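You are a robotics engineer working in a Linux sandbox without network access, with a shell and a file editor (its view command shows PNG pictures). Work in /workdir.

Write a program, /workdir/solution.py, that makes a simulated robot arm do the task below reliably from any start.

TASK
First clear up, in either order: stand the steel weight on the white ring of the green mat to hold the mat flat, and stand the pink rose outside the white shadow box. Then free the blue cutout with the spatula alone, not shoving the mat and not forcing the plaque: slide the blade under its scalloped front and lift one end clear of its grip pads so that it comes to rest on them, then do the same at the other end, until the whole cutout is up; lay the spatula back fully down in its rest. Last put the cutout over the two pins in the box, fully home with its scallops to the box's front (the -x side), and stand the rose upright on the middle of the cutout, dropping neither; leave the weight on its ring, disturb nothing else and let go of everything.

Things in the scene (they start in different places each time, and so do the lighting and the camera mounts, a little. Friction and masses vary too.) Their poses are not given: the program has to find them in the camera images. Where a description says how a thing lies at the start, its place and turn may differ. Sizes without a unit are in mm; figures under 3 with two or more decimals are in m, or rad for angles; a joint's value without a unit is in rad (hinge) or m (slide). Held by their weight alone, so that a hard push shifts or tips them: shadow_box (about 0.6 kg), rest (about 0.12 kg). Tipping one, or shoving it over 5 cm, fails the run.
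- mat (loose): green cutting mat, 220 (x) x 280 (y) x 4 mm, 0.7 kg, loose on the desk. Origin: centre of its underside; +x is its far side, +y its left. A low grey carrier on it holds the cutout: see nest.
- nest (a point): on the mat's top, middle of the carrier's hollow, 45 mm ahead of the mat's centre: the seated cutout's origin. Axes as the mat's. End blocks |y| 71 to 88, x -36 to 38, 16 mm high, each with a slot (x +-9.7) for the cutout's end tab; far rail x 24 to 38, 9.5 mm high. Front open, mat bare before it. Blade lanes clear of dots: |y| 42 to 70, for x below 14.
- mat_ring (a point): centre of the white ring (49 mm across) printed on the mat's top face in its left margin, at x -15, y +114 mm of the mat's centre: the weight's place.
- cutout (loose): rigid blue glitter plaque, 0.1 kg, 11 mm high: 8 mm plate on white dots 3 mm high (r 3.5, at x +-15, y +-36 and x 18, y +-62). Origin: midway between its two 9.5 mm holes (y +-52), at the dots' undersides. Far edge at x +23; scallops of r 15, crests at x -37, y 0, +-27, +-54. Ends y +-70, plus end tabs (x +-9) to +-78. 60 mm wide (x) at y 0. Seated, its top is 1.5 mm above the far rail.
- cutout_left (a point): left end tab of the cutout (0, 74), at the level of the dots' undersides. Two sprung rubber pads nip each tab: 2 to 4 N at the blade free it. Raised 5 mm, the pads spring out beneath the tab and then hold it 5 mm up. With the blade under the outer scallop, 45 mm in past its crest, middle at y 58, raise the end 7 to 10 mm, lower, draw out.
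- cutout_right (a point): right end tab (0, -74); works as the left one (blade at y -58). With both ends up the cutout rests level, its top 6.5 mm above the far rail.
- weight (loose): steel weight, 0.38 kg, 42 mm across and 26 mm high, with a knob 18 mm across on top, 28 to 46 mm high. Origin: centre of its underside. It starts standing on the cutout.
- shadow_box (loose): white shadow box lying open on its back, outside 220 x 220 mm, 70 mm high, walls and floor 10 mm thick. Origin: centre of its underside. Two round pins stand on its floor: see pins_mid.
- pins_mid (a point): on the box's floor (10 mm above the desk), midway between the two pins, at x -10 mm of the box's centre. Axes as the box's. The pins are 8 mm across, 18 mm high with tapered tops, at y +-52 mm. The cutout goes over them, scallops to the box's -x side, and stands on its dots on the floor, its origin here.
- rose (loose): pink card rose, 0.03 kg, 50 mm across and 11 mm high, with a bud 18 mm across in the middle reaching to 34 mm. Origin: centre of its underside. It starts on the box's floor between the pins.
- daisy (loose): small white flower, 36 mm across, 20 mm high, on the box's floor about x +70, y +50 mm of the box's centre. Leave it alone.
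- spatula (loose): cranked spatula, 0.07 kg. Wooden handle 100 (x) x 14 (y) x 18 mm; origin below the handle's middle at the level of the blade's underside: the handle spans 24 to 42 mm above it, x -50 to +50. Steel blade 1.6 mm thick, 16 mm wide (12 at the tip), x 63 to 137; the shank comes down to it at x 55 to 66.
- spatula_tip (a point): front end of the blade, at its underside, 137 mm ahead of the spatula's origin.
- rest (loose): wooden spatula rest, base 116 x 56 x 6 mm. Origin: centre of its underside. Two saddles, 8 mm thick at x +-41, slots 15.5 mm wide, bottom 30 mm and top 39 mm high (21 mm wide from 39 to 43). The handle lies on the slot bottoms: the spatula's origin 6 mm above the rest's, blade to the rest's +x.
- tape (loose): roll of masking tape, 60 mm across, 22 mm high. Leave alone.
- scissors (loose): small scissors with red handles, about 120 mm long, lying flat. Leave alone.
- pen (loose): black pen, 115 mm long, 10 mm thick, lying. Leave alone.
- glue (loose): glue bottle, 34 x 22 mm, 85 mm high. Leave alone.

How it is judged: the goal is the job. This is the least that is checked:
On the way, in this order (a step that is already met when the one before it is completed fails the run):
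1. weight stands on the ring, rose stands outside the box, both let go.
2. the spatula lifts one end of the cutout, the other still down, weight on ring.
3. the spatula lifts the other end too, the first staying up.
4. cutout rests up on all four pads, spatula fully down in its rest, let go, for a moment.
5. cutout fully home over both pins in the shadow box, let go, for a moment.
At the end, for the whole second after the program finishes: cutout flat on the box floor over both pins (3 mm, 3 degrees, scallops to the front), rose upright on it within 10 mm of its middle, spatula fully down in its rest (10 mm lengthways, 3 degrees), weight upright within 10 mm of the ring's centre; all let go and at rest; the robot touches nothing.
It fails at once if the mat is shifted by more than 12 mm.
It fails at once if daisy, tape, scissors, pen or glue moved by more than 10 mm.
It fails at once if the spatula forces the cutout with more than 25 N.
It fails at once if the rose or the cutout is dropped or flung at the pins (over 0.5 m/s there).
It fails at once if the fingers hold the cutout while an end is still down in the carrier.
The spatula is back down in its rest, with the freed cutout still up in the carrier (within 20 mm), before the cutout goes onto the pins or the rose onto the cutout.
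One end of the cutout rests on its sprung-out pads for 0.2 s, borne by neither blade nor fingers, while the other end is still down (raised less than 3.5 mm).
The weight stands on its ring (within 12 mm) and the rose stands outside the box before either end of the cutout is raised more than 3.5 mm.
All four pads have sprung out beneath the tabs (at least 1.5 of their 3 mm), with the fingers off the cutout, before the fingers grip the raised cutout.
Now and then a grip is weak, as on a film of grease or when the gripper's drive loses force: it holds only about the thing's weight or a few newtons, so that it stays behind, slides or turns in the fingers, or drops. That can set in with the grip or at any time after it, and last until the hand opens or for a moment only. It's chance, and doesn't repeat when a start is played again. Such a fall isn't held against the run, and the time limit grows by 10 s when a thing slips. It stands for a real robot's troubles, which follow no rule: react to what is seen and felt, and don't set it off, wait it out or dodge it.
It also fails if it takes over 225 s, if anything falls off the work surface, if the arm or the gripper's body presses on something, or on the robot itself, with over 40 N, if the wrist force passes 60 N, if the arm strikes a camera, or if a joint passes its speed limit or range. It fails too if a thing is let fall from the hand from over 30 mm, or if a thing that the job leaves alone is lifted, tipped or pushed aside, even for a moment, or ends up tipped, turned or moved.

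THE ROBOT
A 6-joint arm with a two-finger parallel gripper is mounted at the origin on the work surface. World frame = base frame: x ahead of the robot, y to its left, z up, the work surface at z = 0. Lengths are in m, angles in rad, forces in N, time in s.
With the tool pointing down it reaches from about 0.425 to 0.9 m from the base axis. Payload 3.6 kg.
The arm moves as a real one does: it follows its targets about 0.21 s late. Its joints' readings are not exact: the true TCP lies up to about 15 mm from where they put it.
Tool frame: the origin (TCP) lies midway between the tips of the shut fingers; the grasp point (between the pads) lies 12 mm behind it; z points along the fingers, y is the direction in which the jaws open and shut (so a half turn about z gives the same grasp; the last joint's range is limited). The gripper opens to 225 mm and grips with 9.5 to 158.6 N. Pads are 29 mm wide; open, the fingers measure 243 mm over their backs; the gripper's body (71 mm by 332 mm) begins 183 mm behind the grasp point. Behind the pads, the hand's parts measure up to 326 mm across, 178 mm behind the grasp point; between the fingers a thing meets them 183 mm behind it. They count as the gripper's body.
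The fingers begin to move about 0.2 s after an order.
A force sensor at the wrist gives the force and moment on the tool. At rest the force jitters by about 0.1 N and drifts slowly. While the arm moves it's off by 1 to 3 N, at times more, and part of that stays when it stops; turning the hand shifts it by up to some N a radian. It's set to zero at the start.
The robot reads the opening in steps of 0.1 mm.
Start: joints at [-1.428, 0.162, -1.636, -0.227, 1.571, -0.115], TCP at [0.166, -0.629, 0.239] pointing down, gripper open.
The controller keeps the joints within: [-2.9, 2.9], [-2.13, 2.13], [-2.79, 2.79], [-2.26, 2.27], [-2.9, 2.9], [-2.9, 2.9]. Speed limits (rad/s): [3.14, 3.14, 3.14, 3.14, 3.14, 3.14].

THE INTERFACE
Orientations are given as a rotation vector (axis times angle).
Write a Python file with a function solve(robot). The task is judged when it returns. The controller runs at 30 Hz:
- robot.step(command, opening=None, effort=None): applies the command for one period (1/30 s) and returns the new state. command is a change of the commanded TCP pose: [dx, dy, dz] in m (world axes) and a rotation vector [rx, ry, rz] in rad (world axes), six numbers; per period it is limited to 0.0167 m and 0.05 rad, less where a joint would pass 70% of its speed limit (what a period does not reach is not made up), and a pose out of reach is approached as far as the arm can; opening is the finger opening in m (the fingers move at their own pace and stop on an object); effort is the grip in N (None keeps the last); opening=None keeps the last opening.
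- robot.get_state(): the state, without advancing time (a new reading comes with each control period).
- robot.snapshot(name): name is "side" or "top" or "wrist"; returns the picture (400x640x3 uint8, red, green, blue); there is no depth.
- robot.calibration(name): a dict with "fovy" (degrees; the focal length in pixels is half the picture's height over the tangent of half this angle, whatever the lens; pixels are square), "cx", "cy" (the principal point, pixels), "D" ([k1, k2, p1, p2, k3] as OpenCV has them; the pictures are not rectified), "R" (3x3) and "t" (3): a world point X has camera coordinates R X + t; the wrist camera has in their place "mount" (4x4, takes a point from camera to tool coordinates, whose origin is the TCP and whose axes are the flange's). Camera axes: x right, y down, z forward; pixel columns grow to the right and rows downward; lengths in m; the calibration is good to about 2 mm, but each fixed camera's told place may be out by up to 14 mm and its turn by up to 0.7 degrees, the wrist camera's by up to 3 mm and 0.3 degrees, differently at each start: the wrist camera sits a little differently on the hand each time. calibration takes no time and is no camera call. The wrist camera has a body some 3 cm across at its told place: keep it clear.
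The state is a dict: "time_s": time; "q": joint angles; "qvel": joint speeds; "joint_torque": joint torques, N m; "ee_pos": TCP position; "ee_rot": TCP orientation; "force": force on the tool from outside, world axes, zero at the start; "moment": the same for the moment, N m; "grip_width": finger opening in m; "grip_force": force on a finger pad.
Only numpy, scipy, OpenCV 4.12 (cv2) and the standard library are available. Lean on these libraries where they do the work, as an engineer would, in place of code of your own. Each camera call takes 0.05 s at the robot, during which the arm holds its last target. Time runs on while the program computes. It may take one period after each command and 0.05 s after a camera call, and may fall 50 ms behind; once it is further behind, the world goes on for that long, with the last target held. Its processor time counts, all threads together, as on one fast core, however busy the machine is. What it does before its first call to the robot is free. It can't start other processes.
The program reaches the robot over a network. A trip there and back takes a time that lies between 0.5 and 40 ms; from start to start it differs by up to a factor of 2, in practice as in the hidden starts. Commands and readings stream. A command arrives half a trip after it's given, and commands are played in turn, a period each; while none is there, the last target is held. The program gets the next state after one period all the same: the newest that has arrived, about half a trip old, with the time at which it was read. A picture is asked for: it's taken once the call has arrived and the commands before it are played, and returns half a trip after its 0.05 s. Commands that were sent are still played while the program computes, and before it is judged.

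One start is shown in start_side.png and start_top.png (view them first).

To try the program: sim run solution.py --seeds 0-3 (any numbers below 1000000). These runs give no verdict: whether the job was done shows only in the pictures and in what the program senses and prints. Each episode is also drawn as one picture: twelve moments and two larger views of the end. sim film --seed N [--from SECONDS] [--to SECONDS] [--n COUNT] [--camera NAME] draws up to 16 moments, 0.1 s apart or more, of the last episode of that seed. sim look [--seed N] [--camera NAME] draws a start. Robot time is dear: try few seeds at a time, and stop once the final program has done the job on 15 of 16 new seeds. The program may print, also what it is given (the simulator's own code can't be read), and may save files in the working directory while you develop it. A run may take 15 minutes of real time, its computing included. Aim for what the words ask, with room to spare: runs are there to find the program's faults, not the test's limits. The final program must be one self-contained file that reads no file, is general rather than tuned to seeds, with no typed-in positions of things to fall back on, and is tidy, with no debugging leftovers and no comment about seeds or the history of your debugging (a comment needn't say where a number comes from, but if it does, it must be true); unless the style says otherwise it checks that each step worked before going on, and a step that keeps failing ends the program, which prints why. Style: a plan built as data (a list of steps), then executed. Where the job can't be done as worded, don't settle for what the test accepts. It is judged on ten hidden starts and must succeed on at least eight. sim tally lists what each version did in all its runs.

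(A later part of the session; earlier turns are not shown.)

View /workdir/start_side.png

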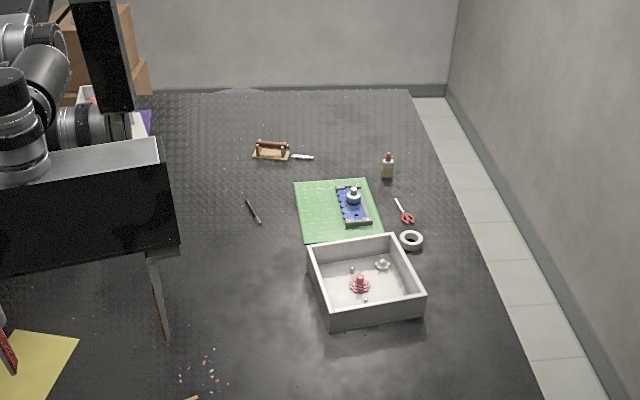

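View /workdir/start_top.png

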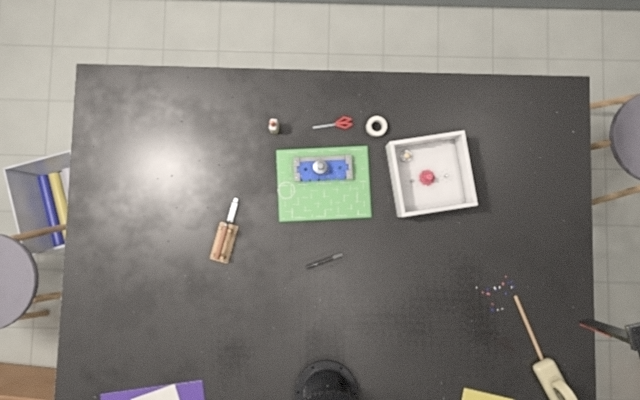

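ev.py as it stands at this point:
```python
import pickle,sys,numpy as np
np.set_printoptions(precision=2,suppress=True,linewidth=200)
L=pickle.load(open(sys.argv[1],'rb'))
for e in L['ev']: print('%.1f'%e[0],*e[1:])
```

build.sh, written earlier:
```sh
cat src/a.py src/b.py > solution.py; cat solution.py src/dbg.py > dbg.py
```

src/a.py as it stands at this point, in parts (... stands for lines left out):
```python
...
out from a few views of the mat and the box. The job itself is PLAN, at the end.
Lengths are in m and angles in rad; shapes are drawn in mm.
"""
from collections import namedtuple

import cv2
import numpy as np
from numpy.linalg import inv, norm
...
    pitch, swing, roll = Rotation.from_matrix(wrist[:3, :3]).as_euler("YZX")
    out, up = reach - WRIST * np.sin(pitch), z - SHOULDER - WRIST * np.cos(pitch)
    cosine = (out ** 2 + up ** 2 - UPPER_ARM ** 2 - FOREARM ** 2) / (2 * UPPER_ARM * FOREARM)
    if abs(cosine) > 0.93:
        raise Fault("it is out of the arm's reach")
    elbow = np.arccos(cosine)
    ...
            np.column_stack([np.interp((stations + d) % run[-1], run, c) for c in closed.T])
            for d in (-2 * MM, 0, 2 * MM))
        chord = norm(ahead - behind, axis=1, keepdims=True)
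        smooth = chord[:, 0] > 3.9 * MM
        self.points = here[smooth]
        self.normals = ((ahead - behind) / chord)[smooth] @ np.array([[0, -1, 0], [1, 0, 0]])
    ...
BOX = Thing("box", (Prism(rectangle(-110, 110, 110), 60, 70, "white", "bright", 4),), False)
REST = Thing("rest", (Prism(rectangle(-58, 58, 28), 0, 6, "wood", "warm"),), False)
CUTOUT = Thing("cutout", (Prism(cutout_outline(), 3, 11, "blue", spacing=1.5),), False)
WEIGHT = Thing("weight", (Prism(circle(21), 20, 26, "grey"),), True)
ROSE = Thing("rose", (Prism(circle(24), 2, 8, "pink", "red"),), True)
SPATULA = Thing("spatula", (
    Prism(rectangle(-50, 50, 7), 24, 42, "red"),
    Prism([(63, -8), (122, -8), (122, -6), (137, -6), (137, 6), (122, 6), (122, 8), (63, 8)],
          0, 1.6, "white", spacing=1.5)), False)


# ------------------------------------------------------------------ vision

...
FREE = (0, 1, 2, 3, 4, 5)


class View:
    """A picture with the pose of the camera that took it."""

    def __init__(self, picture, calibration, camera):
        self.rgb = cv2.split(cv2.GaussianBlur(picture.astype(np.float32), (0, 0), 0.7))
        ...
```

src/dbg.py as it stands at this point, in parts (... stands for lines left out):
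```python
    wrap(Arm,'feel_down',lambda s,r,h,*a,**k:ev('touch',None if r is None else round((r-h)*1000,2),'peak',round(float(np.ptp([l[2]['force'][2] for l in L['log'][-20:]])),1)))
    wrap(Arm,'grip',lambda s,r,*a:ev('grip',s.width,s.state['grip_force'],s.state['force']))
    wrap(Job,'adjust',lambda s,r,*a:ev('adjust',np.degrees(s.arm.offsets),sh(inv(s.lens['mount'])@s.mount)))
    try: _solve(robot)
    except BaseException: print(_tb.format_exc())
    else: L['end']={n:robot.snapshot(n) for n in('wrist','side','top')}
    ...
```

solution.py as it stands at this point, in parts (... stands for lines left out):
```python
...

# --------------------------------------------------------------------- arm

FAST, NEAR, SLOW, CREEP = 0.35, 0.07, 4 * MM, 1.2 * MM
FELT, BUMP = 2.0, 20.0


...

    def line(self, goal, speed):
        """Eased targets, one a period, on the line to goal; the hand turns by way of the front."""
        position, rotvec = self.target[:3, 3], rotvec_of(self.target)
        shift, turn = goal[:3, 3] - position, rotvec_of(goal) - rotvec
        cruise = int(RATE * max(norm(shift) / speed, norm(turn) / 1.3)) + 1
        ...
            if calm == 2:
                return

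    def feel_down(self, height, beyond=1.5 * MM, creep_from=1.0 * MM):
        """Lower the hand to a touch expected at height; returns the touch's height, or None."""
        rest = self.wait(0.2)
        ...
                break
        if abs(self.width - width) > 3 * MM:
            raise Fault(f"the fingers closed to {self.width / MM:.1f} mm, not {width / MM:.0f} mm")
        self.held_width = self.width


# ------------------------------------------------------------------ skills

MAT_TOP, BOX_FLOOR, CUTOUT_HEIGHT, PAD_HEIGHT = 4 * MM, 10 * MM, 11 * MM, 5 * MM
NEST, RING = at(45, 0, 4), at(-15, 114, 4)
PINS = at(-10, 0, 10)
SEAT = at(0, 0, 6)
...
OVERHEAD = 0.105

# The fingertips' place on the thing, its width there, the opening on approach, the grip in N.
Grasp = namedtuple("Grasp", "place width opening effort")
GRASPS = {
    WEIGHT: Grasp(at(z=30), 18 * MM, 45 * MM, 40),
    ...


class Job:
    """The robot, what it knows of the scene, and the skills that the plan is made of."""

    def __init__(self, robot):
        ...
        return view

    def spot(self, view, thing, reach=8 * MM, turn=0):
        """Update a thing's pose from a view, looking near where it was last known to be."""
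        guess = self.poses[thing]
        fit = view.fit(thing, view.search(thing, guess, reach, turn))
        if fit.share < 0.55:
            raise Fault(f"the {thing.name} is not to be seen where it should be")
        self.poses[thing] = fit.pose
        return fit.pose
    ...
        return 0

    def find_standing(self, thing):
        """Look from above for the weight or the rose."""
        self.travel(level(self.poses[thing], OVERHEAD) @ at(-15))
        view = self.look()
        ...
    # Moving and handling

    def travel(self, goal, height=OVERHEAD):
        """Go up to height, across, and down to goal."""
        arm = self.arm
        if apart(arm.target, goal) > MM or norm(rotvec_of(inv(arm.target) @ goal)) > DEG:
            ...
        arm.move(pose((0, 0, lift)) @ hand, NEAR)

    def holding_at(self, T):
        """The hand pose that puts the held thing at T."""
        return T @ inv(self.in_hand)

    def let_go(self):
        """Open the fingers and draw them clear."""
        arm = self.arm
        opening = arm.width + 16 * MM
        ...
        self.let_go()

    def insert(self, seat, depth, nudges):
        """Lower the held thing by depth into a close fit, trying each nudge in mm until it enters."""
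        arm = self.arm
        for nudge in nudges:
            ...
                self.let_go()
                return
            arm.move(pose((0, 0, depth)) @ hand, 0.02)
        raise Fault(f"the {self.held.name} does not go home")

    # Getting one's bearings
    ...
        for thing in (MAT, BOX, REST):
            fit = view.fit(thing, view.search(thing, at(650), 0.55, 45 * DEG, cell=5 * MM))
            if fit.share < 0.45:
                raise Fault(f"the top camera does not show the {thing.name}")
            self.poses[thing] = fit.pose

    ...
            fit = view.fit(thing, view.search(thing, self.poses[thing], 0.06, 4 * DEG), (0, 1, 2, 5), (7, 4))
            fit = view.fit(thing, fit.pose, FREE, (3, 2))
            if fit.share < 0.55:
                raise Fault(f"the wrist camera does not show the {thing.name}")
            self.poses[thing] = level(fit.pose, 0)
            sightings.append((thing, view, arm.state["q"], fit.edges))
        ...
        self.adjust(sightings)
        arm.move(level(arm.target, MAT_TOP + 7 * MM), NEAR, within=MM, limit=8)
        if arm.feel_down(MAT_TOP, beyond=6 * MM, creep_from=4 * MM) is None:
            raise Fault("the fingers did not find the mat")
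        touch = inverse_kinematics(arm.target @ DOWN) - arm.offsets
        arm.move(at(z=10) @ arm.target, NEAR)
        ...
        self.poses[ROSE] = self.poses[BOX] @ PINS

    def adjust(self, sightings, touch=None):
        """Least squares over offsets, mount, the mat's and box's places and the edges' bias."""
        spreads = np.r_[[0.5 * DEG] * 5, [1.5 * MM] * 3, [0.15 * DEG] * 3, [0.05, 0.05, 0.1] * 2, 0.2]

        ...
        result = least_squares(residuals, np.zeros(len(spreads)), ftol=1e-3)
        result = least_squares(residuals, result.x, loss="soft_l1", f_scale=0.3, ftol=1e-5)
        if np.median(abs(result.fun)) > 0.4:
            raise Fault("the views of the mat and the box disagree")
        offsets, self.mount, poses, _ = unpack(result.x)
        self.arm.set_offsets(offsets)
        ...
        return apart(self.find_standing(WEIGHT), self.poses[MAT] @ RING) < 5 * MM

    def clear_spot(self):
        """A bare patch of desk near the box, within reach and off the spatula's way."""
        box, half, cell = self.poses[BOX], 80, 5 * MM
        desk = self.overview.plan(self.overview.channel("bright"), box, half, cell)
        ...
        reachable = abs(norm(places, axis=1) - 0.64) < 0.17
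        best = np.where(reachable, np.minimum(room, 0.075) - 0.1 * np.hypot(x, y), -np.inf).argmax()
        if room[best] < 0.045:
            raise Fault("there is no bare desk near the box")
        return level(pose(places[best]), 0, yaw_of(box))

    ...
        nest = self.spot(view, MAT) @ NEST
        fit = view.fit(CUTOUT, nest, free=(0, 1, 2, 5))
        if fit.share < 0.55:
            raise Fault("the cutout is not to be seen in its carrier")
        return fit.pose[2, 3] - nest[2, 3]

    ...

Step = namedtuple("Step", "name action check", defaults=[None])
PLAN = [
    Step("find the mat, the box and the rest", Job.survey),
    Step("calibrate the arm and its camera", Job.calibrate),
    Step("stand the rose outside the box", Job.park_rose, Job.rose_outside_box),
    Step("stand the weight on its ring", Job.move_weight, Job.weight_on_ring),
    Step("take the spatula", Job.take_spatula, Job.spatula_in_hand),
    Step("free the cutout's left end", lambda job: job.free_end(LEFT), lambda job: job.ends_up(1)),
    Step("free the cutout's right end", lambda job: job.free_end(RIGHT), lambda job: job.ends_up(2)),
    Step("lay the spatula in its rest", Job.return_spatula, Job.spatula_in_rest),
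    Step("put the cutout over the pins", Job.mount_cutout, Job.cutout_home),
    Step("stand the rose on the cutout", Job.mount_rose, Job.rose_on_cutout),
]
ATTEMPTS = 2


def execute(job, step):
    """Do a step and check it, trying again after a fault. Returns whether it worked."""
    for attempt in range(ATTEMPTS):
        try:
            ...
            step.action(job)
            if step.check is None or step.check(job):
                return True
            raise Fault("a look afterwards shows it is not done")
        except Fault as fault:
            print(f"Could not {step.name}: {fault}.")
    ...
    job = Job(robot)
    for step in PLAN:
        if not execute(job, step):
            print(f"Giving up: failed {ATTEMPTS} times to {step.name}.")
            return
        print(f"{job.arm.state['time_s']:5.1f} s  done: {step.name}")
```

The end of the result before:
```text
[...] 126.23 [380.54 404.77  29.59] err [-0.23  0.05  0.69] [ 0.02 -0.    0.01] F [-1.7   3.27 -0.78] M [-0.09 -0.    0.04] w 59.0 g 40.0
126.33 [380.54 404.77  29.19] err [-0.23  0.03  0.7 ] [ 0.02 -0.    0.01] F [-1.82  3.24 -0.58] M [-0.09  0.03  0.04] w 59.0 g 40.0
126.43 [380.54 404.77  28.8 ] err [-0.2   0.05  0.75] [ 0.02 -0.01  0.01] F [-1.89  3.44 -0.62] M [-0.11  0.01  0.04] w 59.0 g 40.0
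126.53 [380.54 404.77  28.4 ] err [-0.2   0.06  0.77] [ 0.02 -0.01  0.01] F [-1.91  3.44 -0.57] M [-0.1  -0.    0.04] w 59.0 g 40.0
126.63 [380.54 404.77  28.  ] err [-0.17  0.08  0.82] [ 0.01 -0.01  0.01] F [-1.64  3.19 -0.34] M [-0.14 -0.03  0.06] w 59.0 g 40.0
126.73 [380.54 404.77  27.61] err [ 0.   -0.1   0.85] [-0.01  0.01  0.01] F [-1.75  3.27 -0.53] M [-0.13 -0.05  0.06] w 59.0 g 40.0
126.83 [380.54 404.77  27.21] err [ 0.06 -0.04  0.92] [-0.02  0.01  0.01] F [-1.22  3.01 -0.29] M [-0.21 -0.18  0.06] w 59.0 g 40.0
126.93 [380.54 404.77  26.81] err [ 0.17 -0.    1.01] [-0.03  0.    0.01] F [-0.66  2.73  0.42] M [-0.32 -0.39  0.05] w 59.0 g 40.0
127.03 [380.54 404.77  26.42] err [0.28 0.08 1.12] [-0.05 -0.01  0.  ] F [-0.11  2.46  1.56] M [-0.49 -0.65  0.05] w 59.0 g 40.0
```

```bash
cd /workdir; python3 - <<'E'
s=open('src/a.py').read()
def sub(a,b):
    global s
    assert s.count(a)==1,a
    s=s.replace(a,b)
def block(a,b,new):
    global s
    i=s.index(a);j=s.index(b,i) if b else len(s);s=s[:i]+new+s[j:]
sub("> 3.9 * MM","> 3.8 * MM")
sub("from collections import namedtuple\n","from collections import namedtuple\nfrom functools import partial\n")
sub('WEIGHT = Thing','HOLE = Thing("hole", (Prism(circle(4.75)[::-1], 3, 11, "blue", spacing=1),), True)\nWEIGHT = Thing')
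sub('''spacing=1.5)), False)
''','''spacing=1.5)), False)
BLADE = Thing("blade", SPATULA.prisms[1:], False)
''')
block('FLAT =','\n\nclass View','''# The ways in which a fit may move a thing, in its own axes.
X, Y, Z, ROLL, PITCH, YAW = np.diag([MM] * 3 + [DEG] * 3)
FREE = (X, Y, Z, ROLL, PITCH, YAW)
''')
block('    def fit(','        def moved','''    def fit(self, thing, T, free=None, reaches=(5, 2, 2)):
        """Fit the thing's outline; share tells how much of it was found where it belongs."""
        free = np.array(free or ((X, Y) if thing.round else (X, Y, YAW)))

''')
sub("x @ units","x @ free")
open('src/a.py','w').write(s)

s=open('src/b.py').read()
sub("4 * MM, 1.2 * MM\nFELT, BUMP = 2.0, 20.0","5 * MM, 1.2 * MM\nFELT, FIRM, BUMP = 2.0, 7.0, 20.0")
sub("        position, rotvec = self","        inverse_kinematics(goal @ DOWN)\n        position, rotvec = self")
block('    def feel_down','    def open','''    def guide(self, height, speed, rest, give):
        """Move vertically, giving way to sideways force by give m/s per N; yields the force."""
        drift = np.zeros(3)
        for target in self.line(pose((0, 0, height - self.target[2, 3])) @ self.target, speed):
            self.target = pose(drift) @ target
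            self.step()
            push = self.state["force"] - rest
            drift[:2] += give / RATE * (push[:2] - np.clip(push[:2], -0.7, 0.7))
            drift = np.clip(drift, -2.5 * MM, 2.5 * MM)
            yield push

    def feel_down(self, height, beyond=4 * MM, creep_from=0.7 * MM, force=FELT, give=0):
        """Lower the hand to a touch expected at height; returns the touch's height, or None."""
        rest = self.wait(0.2)
        for z, speed in ((height + creep_from, SLOW), (height - beyond, CREEP)):
            for push in self.guide(min(z, self.target[2, 3]), speed, rest, give):
                if push[2] > force:
                    touch = self.hand[2, 3]
                    self.target = pose((0, 0, touch - self.target[2, 3])) @ self.target
                    self.wait(0.3)
                    return touch
        return None

''')
sub('''        self.held_width = self.width

''','''        self.held_width = self.width

    def check_grip(self):
        if self.state["grip_force"] < self.effort / 2:
            raise Fault("the grip has lost its force")

''')
sub("FELT, FIRM, BUMP = 2.0, 7.0, 20.0","FELT, FIRM, BUMP = 2.0, 7.0, 20.0\nGIVE = 0.6 * MM")
block('# ------------------------------------------------------------------ skills',None,'')
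open('src/b.py','w').write(s)
E
sed -i 's/^    if abs(cosine) > 0.93:/    if abs(cosine) > 0.93 or abs(roll) > 2.85:/' src/a.py
cat > src/c.py <<'E'
# ------------------------------------------------------------------ skills

MAT_TOP, BOX_FLOOR, CUTOUT_HEIGHT, PAD_HEIGHT = 4 * MM, 10 * MM, 11 * MM, 5 * MM
NEST, RING = at(45, 0, 4), at(-15, 114, 4)  # on the mat
PINS = at(-10, 0, 10)                       # on the box
SEAT = at(0, 0, 6)                          # on the rest
TAIL, HEEL, TIP = at(-50), at(60), at(137)  # on the spatula
LEFT, RIGHT = 1, -1
LANE_MM, HOLE_MM, TAB_MM = 58, 52, 74
OVERHEAD = 0.105
SPATULA_OVERHEAD = 0.082

# The fingertips' place on the thing, its width there, the opening on approach, the grip in N.
Grasp = namedtuple("Grasp", "place width opening effort")
GRASPS = {
    WEIGHT: Grasp(at(z=30), 18 * MM, 45 * MM, 40),
    ROSE: Grasp(at(z=15), 18 * MM, 45 * MM, 15),
    SPATULA: Grasp(at(14, 0, 20), 14 * MM, 36 * MM, 100),
    CUTOUT: Grasp(at(-6.8, 0, 5.5), 60 * MM, 74 * MM, 50),
}


class Job:
    """The robot, what it knows of the scene, and the skills that the plan is made of."""

    def __init__(self, robot):
        self.robot = robot
        self.arm = Arm(robot)
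        self.lens = robot.calibration("wrist")
        self.mount = np.array(self.lens["mount"])
        self.overview = None
        self.poses = {}
        self.held = self.in_hand = None
        self.perch = None  # where the held thing is put down after a fault
        self.seated = {}   # the apparent height of each end of the cutout before it is lifted

    # Looking

    def look(self):
        self.arm.settle(within=1.5 * MM)
        picture = self.robot.snapshot("wrist")
        self.arm.state = self.robot.get_state()
        tool = self.arm.hand @ DOWN
        view = View(picture, self.lens, tool @ self.mount)
        hide_hand(view, tool, self.arm.width)
        return view

    def look_from(self, viewpoint, opening):
        self.arm.opening = opening
        self.travel(viewpoint)
        self.arm.open(opening)
        return self.look()

    def spot(self, view, thing, reach=8 * MM, turn=0):
        """Update a thing's pose from a view, looking near where it was last known to be."""
        fit = view.fit(thing, view.search(thing, self.poses[thing], reach, turn))
        if fit.share < 0.55:
            raise Fault(f"the {thing.name} is not to be seen where it should be")
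        self.poses[thing] = fit.pose
        return fit.pose

    def ground(self, T, supports=(CUTOUT, BOX, MAT)):
        """The height of the support, or else of the desk, below T."""
        tops = {CUTOUT: CUTOUT_HEIGHT, BOX: BOX_FLOOR, MAT: MAT_TOP}
        for thing in supports:
            outline, point = thing.prisms[0].outline, apply(inv(self.poses[thing]), T[:3, 3])[:2]
            if (outline.min(0) < point).all() and (point < outline.max(0)).all():
                return self.poses[thing][2, 3] + tops[thing]
        return 0

    def find_standing(self, thing):
        """Look from above for the weight or the rose."""
        view = self.look_from(level(self.poses[thing], OVERHEAD) @ at(-15), 0.07)
        for reach in (0.12, 0.015):
            guess = level(self.poses[thing], self.ground(self.poses[thing]))
            self.poses[thing] = view.search(thing, guess, reach)
        return self.spot(view, thing)

    # Moving and handling

    def travel(self, goal, height=OVERHEAD, speed=FAST):
        """Go up to height, across, and down to goal."""
        arm = self.arm
        if arm.target[2, 3] < height - 2 * MM:
            arm.move(level(arm.target, height), 0.2, within=12 * MM)
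        arm.move(pose((0, 0, max(0, height - goal[2, 3]))) @ goal, speed, within=8 * MM)
        if goal[2, 3] < height:
            arm.move(goal, 0.2)

    def pick(self, thing, height, turn=0):
        """Grip a thing that the hand is hovering over and raise the hand to height."""
        arm, grasp = self.arm, GRASPS[thing]
        hand = self.poses[thing] @ grasp.place @ at(yaw=turn)
        arm.opening = grasp.opening
        self.travel(at(z=28) @ hand, arm.target[2, 3])
        arm.open(grasp.opening)
        arm.move(at(z=7) @ hand, 0.04, within=2 * MM, limit=FIRM)
        arm.move(hand, 0.01, limit=FIRM)
        arm.settle(within=MM if thing.round else 0.2 * MM)
        rest = arm.wait(0.1)
        arm.grip(grasp.width, grasp.effort)
        self.held, self.in_hand = thing, inv(hand) @ self.poses[thing]
        self.perch = self.poses[thing]
        ease_out = (0.025, 0) if thing.round else (0.01, GIVE)
        for z, (speed, give) in ((hand[2, 3] + 12 * MM, ease_out), (height, (NEAR, 0))):
            for _ in arm.guide(z, speed, rest, give):
                arm.check_grip()
        arm.wait(0.2)
        arm.check_grip()

    def holding_at(self, T):
        """The hand pose that puts the held thing at T."""
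        return T @ inv(self.in_hand)

    def let_go(self):
        """Open the fingers and draw them clear."""
        arm = self.arm
        opening = min(arm.width + 16 * MM, 0.2)
        if self.held:
            self.poses[self.held] = arm.hand @ self.in_hand
            self.held = None
        arm.open(opening)
        arm.move(at(z=25) @ arm.target, NEAR, within=np.inf)

    def stand(self, place):
        """Stand the held thing, already above place, on it by feel: it may hang lower than it did."""
        arm, hand = self.arm, self.holding_at(place)
        self.perch = place
        if arm.target[2, 3] > hand[2, 3] + 23 * MM:
            self.travel(at(z=20) @ hand, arm.target[2, 3])
        arm.settle(within=MM)
        arm.feel_down(hand[2, 3])
        self.let_go()

    def insert(self, seat, depth, nudges):
        """Lower the held thing by depth into a close fit, trying each nudge in mm until it enters."""
        arm = self.arm
        self.perch = seat
        for nudge in nudges:
            hand = self.holding_at(seat @ at(*nudge))
            arm.move(pose((0, 0, depth)) @ hand, 0.03, limit=FIRM)
            arm.settle()
            touch = arm.feel_down(hand[2, 3], force=FIRM, give=GIVE)
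            if touch is None or touch < hand[2, 3] + 2.5 * MM:
                self.let_go()
                return
            arm.move(pose((0, 0, depth)) @ hand, 0.01)
        raise Fault(f"the {self.held.name} does not go home")

    def put_down(self):
        """After a fault: empty the hand without dropping what it may still hold."""
        if self.arm.held_width and self.arm.hand[2, 3] > self.holding_at(self.perch)[2, 3] + 2 * MM:
            self.stand(self.perch)
        else:
            self.arm.target = self.arm.hand
            self.let_go()

    # Getting one's bearings

    def survey(self):
        lens = self.robot.calibration("top")
        extrinsics = np.vstack([np.c_[lens["R"], lens["t"]], (0, 0, 0, 1)])
        view = self.overview = View(self.robot.snapshot("top"), lens, inv(extrinsics))
        for thing in (MAT, BOX, REST):
            fit = view.fit(thing, view.search(thing, at(650), 0.55, 45 * DEG, cell=5 * MM))
            if fit.share < 0.45:
                raise Fault(f"the top camera does not show the {thing.name}")
            self.poses[thing] = fit.pose

    def sight(self, thing):
        view = self.look()
        rough = view.search(thing, self.poses[thing], 0.06, 4 * DEG)
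        fit = view.fit(thing, view.fit(thing, rough, (X, Y, Z, YAW), (7, 4)).pose, FREE, (3, 2))
        if fit.share < 0.55:
            raise Fault(f"the wrist camera does not show the {thing.name}")
        return thing, view, self.arm.state["q"], fit.edges

    def calibrate(self):
        """Find the joints' offsets and the wrist camera's mount from four views and a touch."""
        arm = self.arm
        arm.opening = 0
        self.travel(at(20, -170) @ level(self.poses[MAT], 0.18, -90 * DEG))
        station = self.poses[MAT] @ at(-55, 0, 75)
        sightings = []
        for yaw in (-90 * DEG, 0, 90 * DEG):
            arm.move(station @ at(yaw=yaw))
            sightings.append(self.sight(MAT))
        arm.synchronise()
        self.adjust(sightings)
        arm.move(self.poses[MAT] @ at(-55, 0, 12, 90 * DEG), NEAR, within=MM, limit=FIRM)
        if arm.feel_down(MAT_TOP, beyond=6 * MM, creep_from=3.5 * MM) is None:
            raise Fault("the fingers did not find the mat")
        touch = inverse_kinematics(arm.target @ DOWN) - arm.offsets
        arm.move(at(z=3) @ arm.target, 0.02, within=np.inf)
        self.travel(self.poses[BOX] @ at(-40, 0, 115))
        self.adjust([*sightings, self.sight(BOX)], touch)
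        self.poses[SPATULA] = self.poses[REST] @ SEAT
        self.poses[CUTOUT] = self.poses[MAT] @ NEST
        self.poses[WEIGHT] = self.poses[CUTOUT]
        self.poses[ROSE] = self.poses[BOX] @ PINS

    def adjust(self, sightings, touch=None):
        """Least squares over offsets, mount, the mat's and box's places and the edges' bias."""
        spreads = np.r_[[0.5 * DEG] * 5, [1.5 * MM] * 3, [0.15 * DEG] * 3, [0.05, 0.05, 0.1] * 2, 0.2]

        def unpack(x):
            offsets, shift, turn, mat, box, bias = np.split(x * spreads, [5, 8, 11, 14, 17])
            poses = {thing: self.poses[thing] @ pose((*d[:2], 0), (0, 0, d[2]))
                     for thing, d in ((MAT, mat), (BOX, box))}
            return np.r_[0, offsets], self.lens["mount"] @ pose(shift, turn), poses, bias

        def residuals(x):
            offsets, mount, poses, bias = unpack(x)
            # Priors and touch enter as many small terms, so that the robust loss keeps their weight.
            parts = [np.repeat(x, 25) / 5]
            for thing, view, q, edges in sightings:
                view.camera = forward_kinematics(q + offsets) @ mount
                parts.append(view.misfit(edges, poses[thing]) + bias)
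            if touch is not None:
                parts.append(np.repeat(forward_kinematics(touch + offsets)[2, 3] - MAT_TOP, 100) / MM)
            return np.concatenate(parts)

        result = least_squares(residuals, np.zeros(len(spreads)), method="lm", ftol=1e-4)
        result = least_squares(residuals, result.x, loss="soft_l1", f_scale=0.3, ftol=1e-5)
        if np.median(abs(result.fun)) > 0.4:
            raise Fault("the views of the mat and the box disagree")
        offsets, self.mount, poses, _ = unpack(result.x)
        self.arm.set_offsets(offsets)
        # What only the top camera has seen shifts along with the mat.
        shift = poses[MAT] @ inv(self.poses[MAT])
        self.overview.camera = shift @ self.overview.camera
        self.poses = {thing: shift @ T for thing, T in self.poses.items()}
        self.poses.update({thing: poses[thing] for thing, *_ in sightings})

    # Clearing up

    def move_weight(self):
        weight, mat = self.find_standing(WEIGHT), self.poses[MAT]
        self.pick(WEIGHT, height=weight[2, 3] + 52 * MM)
        x, y = (inv(mat) @ weight)[:2, 3] / MM
        if x > 0:
            self.arm.move(level(mat @ at(-25, y), self.arm.target[2, 3]), 0.15, within=np.inf)
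        self.arm.move(self.holding_at(mat @ RING @ at(z=17)), 0.15)
        self.stand(mat @ RING)

    def weight_on_ring(self):
        return apart(self.find_standing(WEIGHT), self.poses[MAT] @ RING) < 5 * MM

    def clear_spot(self):
        """A bare patch of desk near the box, within reach and off the spatula's way."""
        box, half, cell = self.poses[BOX], 80, 5 * MM
        desk = self.overview.plan(self.overview.channel("bright"), box, half, cell)
        taken = (norm(gradient(desk), axis=2) > 4).astype(np.uint8)
        way = np.vstack([apply(self.poses[MAT] @ at(x), MAT.prisms[0].corners()) for x in (0, -100)]
                        + [apply(self.poses[REST], REST.prisms[0].corners())])
        for points in (apply(inv(box), way), BOX.prisms[0].corners()):
            cv2.fillConvexPoly(taken, cv2.convexHull((points[:, :2] / cell + half).astype(np.int32)), 1)
        room = cv2.distanceTransform(1 - taken, cv2.DIST_L2, 5).ravel() * cell
        y, x = (np.indices(taken.shape).reshape(2, -1) - half) * cell
        places = apply(box, np.c_[x, y, 0 * x])
        reachable = abs(norm(places, axis=1) - 0.64) < 0.17
        best = np.where(reachable, np.minimum(room, 0.075) - 0.1 * np.hypot(x, y), -np.inf).argmax()
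        if room[best] < 0.045:
            raise Fault("there is no bare desk near the box")
        return level(pose(places[best]), 0, yaw_of(box))

    def carry_rose(self, place):
        self.find_standing(ROSE)
        self.pick(ROSE, OVERHEAD)
        self.travel(self.holding_at(at(z=20) @ place))
        self.stand(place)

    def park_rose(self):
        self.carry_rose(self.clear_spot())

    def rose_outside_box(self):
        return abs((inv(self.poses[BOX]) @ self.find_standing(ROSE))[:2, 3]).max() > 0.14

    # Handling the spatula

    def spatula_in_rest(self):
        viewpoint = self.poses[REST] @ at(-10, 0, 80)
        seat = self.spot(view := self.look_from(viewpoint, 0.09), REST, 0.04, 7 * DEG) @ SEAT
        fit = view.fit(BLADE, seat, (X,), (8, 2))
        if fit.share < 0.5 or apart(fit.pose, seat) > 7 * MM:
            return False
        self.poses[SPATULA] = fit.pose
        return True

    def lying(self, T):
        """The pose of the spatula at T when it lies on its heel and tail."""
        heel, tail = (self.ground(T @ end, (MAT,)) for end in (HEEL, TAIL))
        pitch = np.arctan2(24 * MM + heel - tail, apart(HEEL, TAIL))
        return level(T @ HEEL, heel) @ pose(rotvec=(0, -pitch, 0)) @ inv(HEEL)

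    def retrieve_spatula(self):
        """Pick the spatula up from the mat or the desk."""
        for reach, turn in ((0.1, 45 * DEG), (0.02, 7 * DEG)):
            guess = level(self.poses[SPATULA], 0)
            view = self.look_from(guess @ at(-10, 0, 90), 0.09)
            self.poses[SPATULA] = self.lying(view.search(SPATULA, guess, reach, turn))
        self.spot(view, SPATULA, 0.015)
        self.pick(SPATULA, SPATULA_OVERHEAD)

    def carry_spatula(self, goal):
        """Go between rest and mat without sweeping the blade across the far side of the desk."""
        arm = self.arm
        corner = level(self.poses[REST], SPATULA_OVERHEAD)
        near = min(arm.target[0, 3], goal[0, 3])
        if corner[0, 3] > near + 0.05:
            self.travel(pose((near - corner[0, 3], 0, 0)) @ corner, SPATULA_OVERHEAD)
        self.travel(goal, SPATULA_OVERHEAD)

    def stow_spatula(self):
        """Get the spatula into its rest from wherever it is."""
        if self.held is not SPATULA:
            if apart(self.poses[SPATULA], self.poses[REST]) < 0.02 and self.spatula_in_rest():
                return
            self.retrieve_spatula()
        self.perch = self.poses[REST] @ SEAT
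        self.carry_spatula(level(self.holding_at(self.perch), SPATULA_OVERHEAD) @ at(-20))
        view = self.look()
        slide = view.fit(BLADE, self.arm.hand @ self.in_hand, (X,), (8, 2))
        for prism in SPATULA.prisms:
            view.hide(apply(slide.pose, prism.corners()))
        seat = self.spot(view, REST) @ SEAT
        self.arm.move(self.holding_at(seat @ at(z=45)), NEAR)
        self.insert(seat, 16 * MM, [(0, 0), (0, 1), (0, -1)])
        if not self.spatula_in_rest():
            raise Fault("the spatula does not lie in its rest")

    def take_spatula(self):
        """The spatula is always taken from its rest, which fixes how it sits in the fingers."""
        self.stow_spatula()
        self.pick(SPATULA, SPATULA_OVERHEAD)

    # Freeing the cutout

    def blade_at(self, x, side, z):
        """The hand pose with the blade in a lane, a little nose down, its tip at x, z mm of the nest."""
        tip = self.poses[MAT] @ NEST @ at(x, side * LANE_MM, z) @ pose(rotvec=(0, 0.3 * DEG, 0))
        return self.holding_at(tip @ inv(TIP))

    def blade_shift(self, view):
        """How far ahead of its place in the hand the blade appears; a turn in the fingers shows too."""
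        expected = self.arm.hand @ self.in_hand
        fit = view.fit(BLADE, expected, (X, Y), (6, 2))
        return (inv(expected) @ fit.pose)[0, 3]

    def end_height(self, view, side):
        """The apparent height of one end of the cutout above the nest."""
        nest = self.spot(view, MAT) @ NEST
        hinge = Z / 2 + side * ROLL / DEG / (2 * TAB_MM)
        fit = view.fit(CUTOUT, nest, (X, Y, YAW, hinge))
        if fit.share < 0.55:
            raise Fault("the cutout is not to be seen in its carrier")
        return 2 * (fit.pose[2, 3] - nest[2, 3])

    def free_end(self, side):
        arm = self.arm
        if self.held is not SPATULA:
            self.take_spatula()
            self.carry_spatula(self.blade_at(-48, side, 22))
        arm.move(self.blade_at(-48, side, 8), 0.15 if arm.target[2, 3] < 0.04 else 0.02, limit=FIRM)
        view = self.look()
        self.seated.setdefault(side, self.end_height(view, side))
        shift = self.blade_shift(view)
        arm.check_grip()
        if abs(shift) > 2 * MM:
            raise Fault("the spatula has moved in the fingers")
        arm.move(self.blade_at(-44, side, 2.5), 0.015, limit=FIRM)
        arm.settle()
        expected = self.blade_at(-44, side, 0)[2, 3]
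        touch = arm.feel_down(expected, beyond=3 * MM)
        if touch is None:
            raise Fault("the blade does not bear on the mat")
        floor = (touch - expected) / MM
        for x, z, speed in ((-43, 0.8, SLOW),    # off the mat
                            (-33, 0.8, 0.012),   # under the scallop's crest
                            (8, 0.8, 0.03),      # in
                            (8, 9.4, 0.007),     # up
                            (8, 3.5, 0.015),     # down, leaving the end on its pads
                            (-48, 3.5, 0.05)):   # out
            arm.check_grip()
            arm.move(self.blade_at(x, side, floor + z), speed, within=0.5 * MM, limit=FIRM + 2)
        arm.move(self.blade_at(-48, side, 8), 0.03)
        if abs(self.blade_shift(self.look()) - shift) > 0.8 * MM:
            raise Fault("the spatula turned in the fingers while lifting")

    def end_is_up(self, side):
        return self.end_height(self.look(), side) - self.seated[side] > PAD_HEIGHT / 2

    def back_out(self, side):
        """After a fault at the carrier: draw the blade out, lay the spatula down and let go of it."""
        arm = self.arm
        if not arm.held_width or apart(arm.hand, self.blade_at(-20, side, 0)) > 0.04:
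            self.put_down()
            return
        x = (inv(self.poses[MAT] @ NEST) @ arm.hand @ self.in_hand @ TIP)[0, 3] / MM
        if x > -43:
            arm.move(self.blade_at(x, side, 1), 0.01, within=MM)
            arm.move(self.blade_at(-48, side, 1), 0.04)
        heel = level(arm.target @ self.in_hand @ HEEL, MAT_TOP + 3 * MM)
        arm.move(self.holding_at(heel @ pose(rotvec=(0, -8 * DEG, 0)) @ inv(HEEL)), 0.01, limit=FIRM)
        arm.open(arm.width + 4 * MM)
        arm.wait(0.4)
        self.let_go()

    # Mounting

    def find_cutout(self, turn):
        """The cutout's pose: up on its pads or, after a slip, wherever it has come down."""
        raised = self.poses[MAT] @ NEST @ pose((0, 0, PAD_HEIGHT))
        for _ in range(2):
            guess = self.poses[CUTOUT]
            ground = self.ground(guess, (BOX, MAT))
            height = 0.05 if apart(guess, raised) < 3 * MM else 0.09
            view = self.look_from(level(guess, height) @ at(-7, yaw=turn) @ at(-20), 0.09)
            found = view.search(CUTOUT, level(guess, ground + PAD_HEIGHT), 0.1, 60 * DEG)
            fit = view.fit(CUTOUT, view.fit(CUTOUT, found, (X, Y, Z, YAW), (6, 3)).pose, FREE, (3, 2))
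            self.poses[CUTOUT] = fit.pose
            if apart(fit.pose, guess) < 0.01:
                break
        if fit.share < 0.55:
            raise Fault("the cutout is not to be seen")
        for height in (raised[2, 3],) if apart(fit.pose, raised) < 3 * MM else (ground,):
            if abs(fit.pose[2, 3] - height) < 4 * MM:
                self.poses[CUTOUT] = view.fit(CUTOUT, level(fit.pose, height)).pose

    def mount_cutout(self):
        arm, side = self.arm, np.sign(self.poses[BOX][1, 3])
        self.find_cutout(side * 90 * DEG)
        self.pick(CUTOUT, 0.092, side * 90 * DEG)
        self.perch = self.poses[BOX] @ PINS
        self.travel(self.holding_at(self.perch @ at(z=24)), 0.092, speed=0.25)
        view = self.look()
        # The outline gives the cutout's turn in the fingers, the hole below the camera its place.
        outline = view.fit(CUTOUT, view.search(CUTOUT, arm.hand @ self.in_hand, 8 * MM))
        hole = view.fit(HOLE, outline.pose @ at(y=side * HOLE_MM), reaches=(2, 2))
        if min(outline.share, hole.share) < 0.55:
            raise Fault("the cutout has turned in the fingers")
        self.in_hand = inv(arm.hand) @ hole.pose @ at(y=-side * HOLE_MM)
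        self.insert(self.spot(view, BOX) @ PINS, 17 * MM, [(0, 0), (0, 2), (0, -2)])

    def cutout_home(self):
        view = self.look()
        seat = self.spot(view, BOX) @ PINS
        fit = view.fit(CUTOUT, seat, (X, Y, Z, YAW))
        self.poses[CUTOUT] = seat
        return fit.share > 0.55 and apart(fit.pose, seat) < 2.5 * MM and fit.pose[2, 3] < seat[2, 3] + 3 * MM

    def rose_place(self):
        return self.poses[CUTOUT] @ pose((0, 0, CUTOUT_HEIGHT))

    def mount_rose(self):
        self.carry_rose(self.rose_place())

    def rose_on_cutout(self):
        return apart(self.find_standing(ROSE), self.rose_place()) < 5 * MM


# -------------------------------------------------------------------- plan

# An action raises Fault when it goes wrong; check, where given, then looks at the outcome.
Step = namedtuple("Step", "name action check recover", defaults=[None, Job.put_down])
PLAN = [
    Step("find the mat, the box and the rest", Job.survey),
    Step("calibrate the arm and its camera", Job.calibrate),
    Step("stand the rose outside the box", Job.park_rose, Job.rose_outside_box),
    Step("stand the weight on its ring", Job.move_weight, Job.weight_on_ring),
    Step("free the cutout's left end", partial(Job.free_end, side=LEFT),
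         partial(Job.end_is_up, side=LEFT), partial(Job.back_out, side=LEFT)),
    Step("free the cutout's right end", partial(Job.free_end, side=RIGHT),
         partial(Job.end_is_up, side=RIGHT), partial(Job.back_out, side=RIGHT)),
    Step("lay the spatula in its rest", Job.stow_spatula),
    Step("put the cutout over the pins", Job.mount_cutout, Job.cutout_home),
    Step("stand the rose on the cutout", Job.mount_rose, Job.rose_on_cutout),
]
ATTEMPTS = 4


def execute(job, step):
    """Do a step and check it, trying again after a fault. Returns whether it worked."""
    for _ in range(ATTEMPTS):
        try:
            step.action(job)
            if step.check is None or step.check(job):
                return True
            raise Fault("a look afterwards shows it is not done")
        except Fault as fault:
            print(f"{job.arm.state['time_s']:5.1f} s  could not {step.name}: {fault}")
        for recover in (step.recover, Job.let_go):
            try:
                recover(job)
                break
            except Fault as fault:
                print(f"{job.arm.state['time_s']:5.1f} s  while recovering: {fault}")
    return False


def solve(robot):
    cv2.setNumThreads(1)
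    job = Job(robot)
    for step in PLAN:
        if not execute(job, step):
            print(f"Giving up: failed {ATTEMPTS} times to {step.name}.")
            return
        print(f"{job.arm.state['time_s']:5.1f} s  done: {step.name}")
E
sed -i 's#src/b.py#src/b.py src/c.py#' build.sh
python3 - <<'E'
s=open('src/dbg.py').read()
s=s.replace("    try: _solve","    wrap(Job,'end_height',lambda s,r,*a:ev('END',round(r*1000,2)))\n    wrap(Job,'blade_shift',lambda s,r,*a:ev('SHIFT',round(r*1000,2)))\n    #INJECT\n    try: _solve")
open('src/dbg.py','w').write(s)
E
sh build.sh; python3 -c "import solution" && sim run dbg.py --seeds 2 && python3 ev.py $(ls -t d/r_*|head -1)
```

```text
seed 2: ran (180.97 s, 1.57 s of it while the program computed)
  peaks (forces smoothed over 0.04 s; joint_speed as a share of its limit): {'wrist_N': 8.26, 'joint_speed': 0.47}
  printed:
      0.0 s  done: find the mat, the box and the rest
     19.6 s  done: calibrate the arm and its camera
     37.3 s  done: stand the rose outside the box
     53.8 s  done: stand the weight on its ring
     66.1 s  could not free the cutout's left end: the spatula has moved in the fingers
    102.7 s  could not free the cutout's left end: the spatula has moved in the fingers
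    139.3 s  could not free the cutout's left end: the spatula has moved in the fingers
    176.2 s  could not free the cutout's left end: the spatula has moved in the fingers
    Giving up: failed 4 times to free the cutout's left end.
    d/r_21966981.pkl
seed 2 drawn, picture: /workdir/pics/film_10_2.png
1 run
0.0 fit 0 mat [680.48  14.85   0.     4.1 ] d [ 0.46 -0.2   0.    0.    0.   -1.9 ] 1.0
0.0 fit 0 box [ 540.04 -418.75    0.      2.9 ] d [-0.41 -8.74  0.    0.    0.   -0.1 ] 0.75
0.0 fit 0 rest [459.42 394.3    0.    -8.94] d [-0.47 -0.79  0.    0.    0.    0.06] 0.98
4.8 fit 1 mat [656.02  14.11  -5.07   4.06] d [-0.45 -0.99 -5.07  0.    0.   -0.04] 1.0
4.8 fit 1 mat [656.27  14.39  -8.3    4.05] d [ 0.27  0.26 -3.23  0.03  0.2  -0.01] 1.0
7.2 fit 2 mat [654.01  12.14  -4.51   4.07] d [-0.6  -0.81 -4.51  0.    0.   -0.03] 0.98
7.2 fit 2 mat [653.97  12.04  -7.64   4.06] d [-0.05 -0.1  -3.13  0.06  0.8  -0.01] 1.0
9.5 fit 3 mat [656.     9.69  -4.6    4.05] d [ 1.21  0.6  -4.6   0.    0.   -0.04] 0.97
9.5 fit 3 mat [656.27   9.68  -7.64   4.08] d [ 0.27 -0.03 -3.03  0.37  0.08  0.03] 1.0
10.2 adjust [ 0.   -0.35  0.26 -0.07 -0.06 -0.  ] [ 0.52 -1.75 -0.69  0.07 -0.06 -0.02]
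16.0 touch 0.49 peak 6.6
19.6 fit 4 box [ 526.16 -414.62    1.15    2.87] d [-0.65 -0.35  1.15  0.    0.   -0.01] 1.0
19.6 fit 4 box [ 526.07 -414.52    1.11    2.87] d [-0.08  0.1  -0.04  0.17  0.12  0.  ] 1.0
19.6 adjust [ 0.   -0.35 -0.19 -0.77 -0.13  0.01] [ 0.44 -2.   -0.47  0.03 -0.05 -0.02]
20.8 fit 5 rose [ 516.36 -408.6    10.      2.86] d [-1.41 -0.7   0.    0.    0.   -0.  ] 0.97
24.8 grip 0.017543999999999997 15.000147074460983 [-0.17  0.76  0.57]
34.6 touch -0.19 peak 3.4
37.3 fit 6 rose [ 516.04 -225.88    0.      2.84] d [-0.62  0.26  0.    0.    0.   -0.  ] 1.0
39.2 fit 7 weight [706.07  20.07  15.     4.06] d [-0.42  0.58  0.    0.    0.    0.  ] 0.91
43.1 grip 0.017286 39.98889925176627 [-0.05  0.75 -0.01]
51.3 touch -0.08 peak 3.4
53.8 fit 8 weight [638.67 121.99   4.     4.06] d [-0.7   0.91  0.    0.    0.    0.  ] 0.86
56.4 fit 9 rest [444.73 384.47   0.    -9.19] d [ 0.32 -0.84  0.    0.    0.   -0.21] 0.96
56.4 fit 9 blade [442.19 384.88   6.    -9.19] d [-2.57  0.    0.    0.    0.    0.  ] 0.98
60.3 grip 0.013545 99.99055981636047 [-0.08  0.85  0.32]
66.1 fit 10 mat [661.81  10.38   0.     4.01] d [-0.25  0.05  0.    0.    0.   -0.05] 0.95
66.1 fit 10 cutout [706.75  12.96   2.67   3.76] d [ 0.01 -0.57 -1.33 -1.02 -0.   -0.25] 0.98
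66.1 END -2.65
66.1 fit 10 blade [520.7   58.75  12.76   4.07] d [ 2.42  0.27  0.   -0.   -0.    0.  ] 0.95
66.1 SHIFT 2.42
73.4 fit 12 spatula [523.65  58.84 -10.54   3.87] d [-0.92  0.24  0.   -0.   -0.   -0.17] 0.92
77.6 grip 0.013545 99.98802423477173 [-0.26  1.07  0.41]
82.3 fit 13 blade [422.88 387.86  62.07  -9.18] d [-2.22  0.    0.    0.   -0.    0.  ] 0.88
82.3 fit 13 rest [444.87 384.65   0.    -9.23] d [-1.88  0.2   0.    0.    0.   -0.05] 1.0
89.7 touch -0.46 peak 5.7
93.0 fit 14 rest [444.66 384.45   0.    -9.05] d [-0.19 -0.23  0.    0.    0.    0.18] 0.95
93.0 fit 14 blade [443.49 384.64   6.    -9.05] d [-1.18 -0.    0.    0.    0.    0.  ] 0.97
96.8 grip 0.013545 99.99767303466797 [-0.03  0.88  0.64]
102.7 fit 15 mat [661.8   10.37   0.     4.05] d [-0.01 -0.01  0.    0.    0.    0.04] 0.95
102.7 fit 15 cutout [706.74  12.92   2.66   3.83] d [ 0.01 -0.63 -1.34 -1.04  0.   -0.22] 0.96
102.7 END -2.68
102.7 fit 15 blade [520.55  58.71  12.78   4.01] d [ 2.47  0.21  0.   -0.    0.   -0.  ] 0.95
102.7 SHIFT 2.47
110.1 fit 17 spatula [523.38  58.87 -10.55   3.63] d [-0.97  0.11 -0.    0.    0.   -0.36] 0.9
114.2 grip 0.013545 99.98925447463989 [-0.35  1.    0.18]
118.9 fit 18 blade [423.73 387.61  62.06  -9.05] d [-1.25  0.    0.    0.    0.   -0.  ] 0.86
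118.9 fit 18 rest [444.87 384.64   0.    -9.23] d [-1.82  0.22  0.    0.    0.   -0.18] 1.0
126.3 touch -0.25 peak 5.6
129.5 fit 19 rest [444.56 384.46   0.    -9.03] d [-0.27 -0.23  0.    0.    0.    0.19] 0.94
129.5 fit 19 blade [444.36 384.49   6.    -9.03] d [-0.2  0.   0.   0.   0.   0. ] 0.95
133.4 grip 0.013545 99.99765872955322 [-0.12  0.82  0.39]
139.3 fit 20 mat [661.8   10.37   0.     4.  ] d [-0.01 -0.01  0.    0.    0.   -0.05] 0.95
139.3 fit 20 cutout [706.79  12.94   2.5    3.8 ] d [ 0.06 -0.57 -1.5  -1.16  0.   -0.19] 0.95
139.3 END -3.0
139.3 fit 20 blade [520.49  58.56  12.78   4.05] d [ 2.44  0.21  0.   -0.   -0.    0.  ] 0.94
139.3 SHIFT 2.44
146.6 fit 22 spatula [524.12  58.95 -10.86   3.64] d [-0.23  0.22  0.    0.    0.   -0.39] 0.92
150.7 grip 0.013545 99.98700141906738 [-0.29  0.73  0.42]
155.3 fit 23 blade [423.12 387.69  62.06  -9.03] d [-1.77  0.    0.    0.   -0.    0.  ] 0.86
155.3 fit 23 rest [444.83 384.65   0.    -9.25] d [-1.76  0.23  0.    0.    0.   -0.21] 1.0
163.1 touch -0.74 peak 5.8
166.4 fit 24 rest [444.57 384.46   0.    -9.04] d [-0.23 -0.23  0.    0.    0.    0.2 ] 0.95
166.4 fit 24 blade [443.92 384.56   6.    -9.04] d [-0.66  0.    0.    0.    0.   -0.  ] 0.97
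170.2 grip 0.013545 99.99780535697937 [0.01 0.9  0.59]
176.2 fit 25 mat [661.83  10.39   0.     4.05] d [0.03 0.02 0.   0.   0.   0.05] 0.96
176.2 fit 25 cutout [706.76  12.9    2.54   3.78] d [-0.01 -0.66 -1.46 -1.13  0.   -0.26] 0.97
176.2 END -2.91
176.2 fit 25 blade [520.52  58.6   12.73   4.  ] d [ 2.47  0.21  0.    0.   -0.   -0.  ] 0.94
176.2 SHIFT 2.47
```

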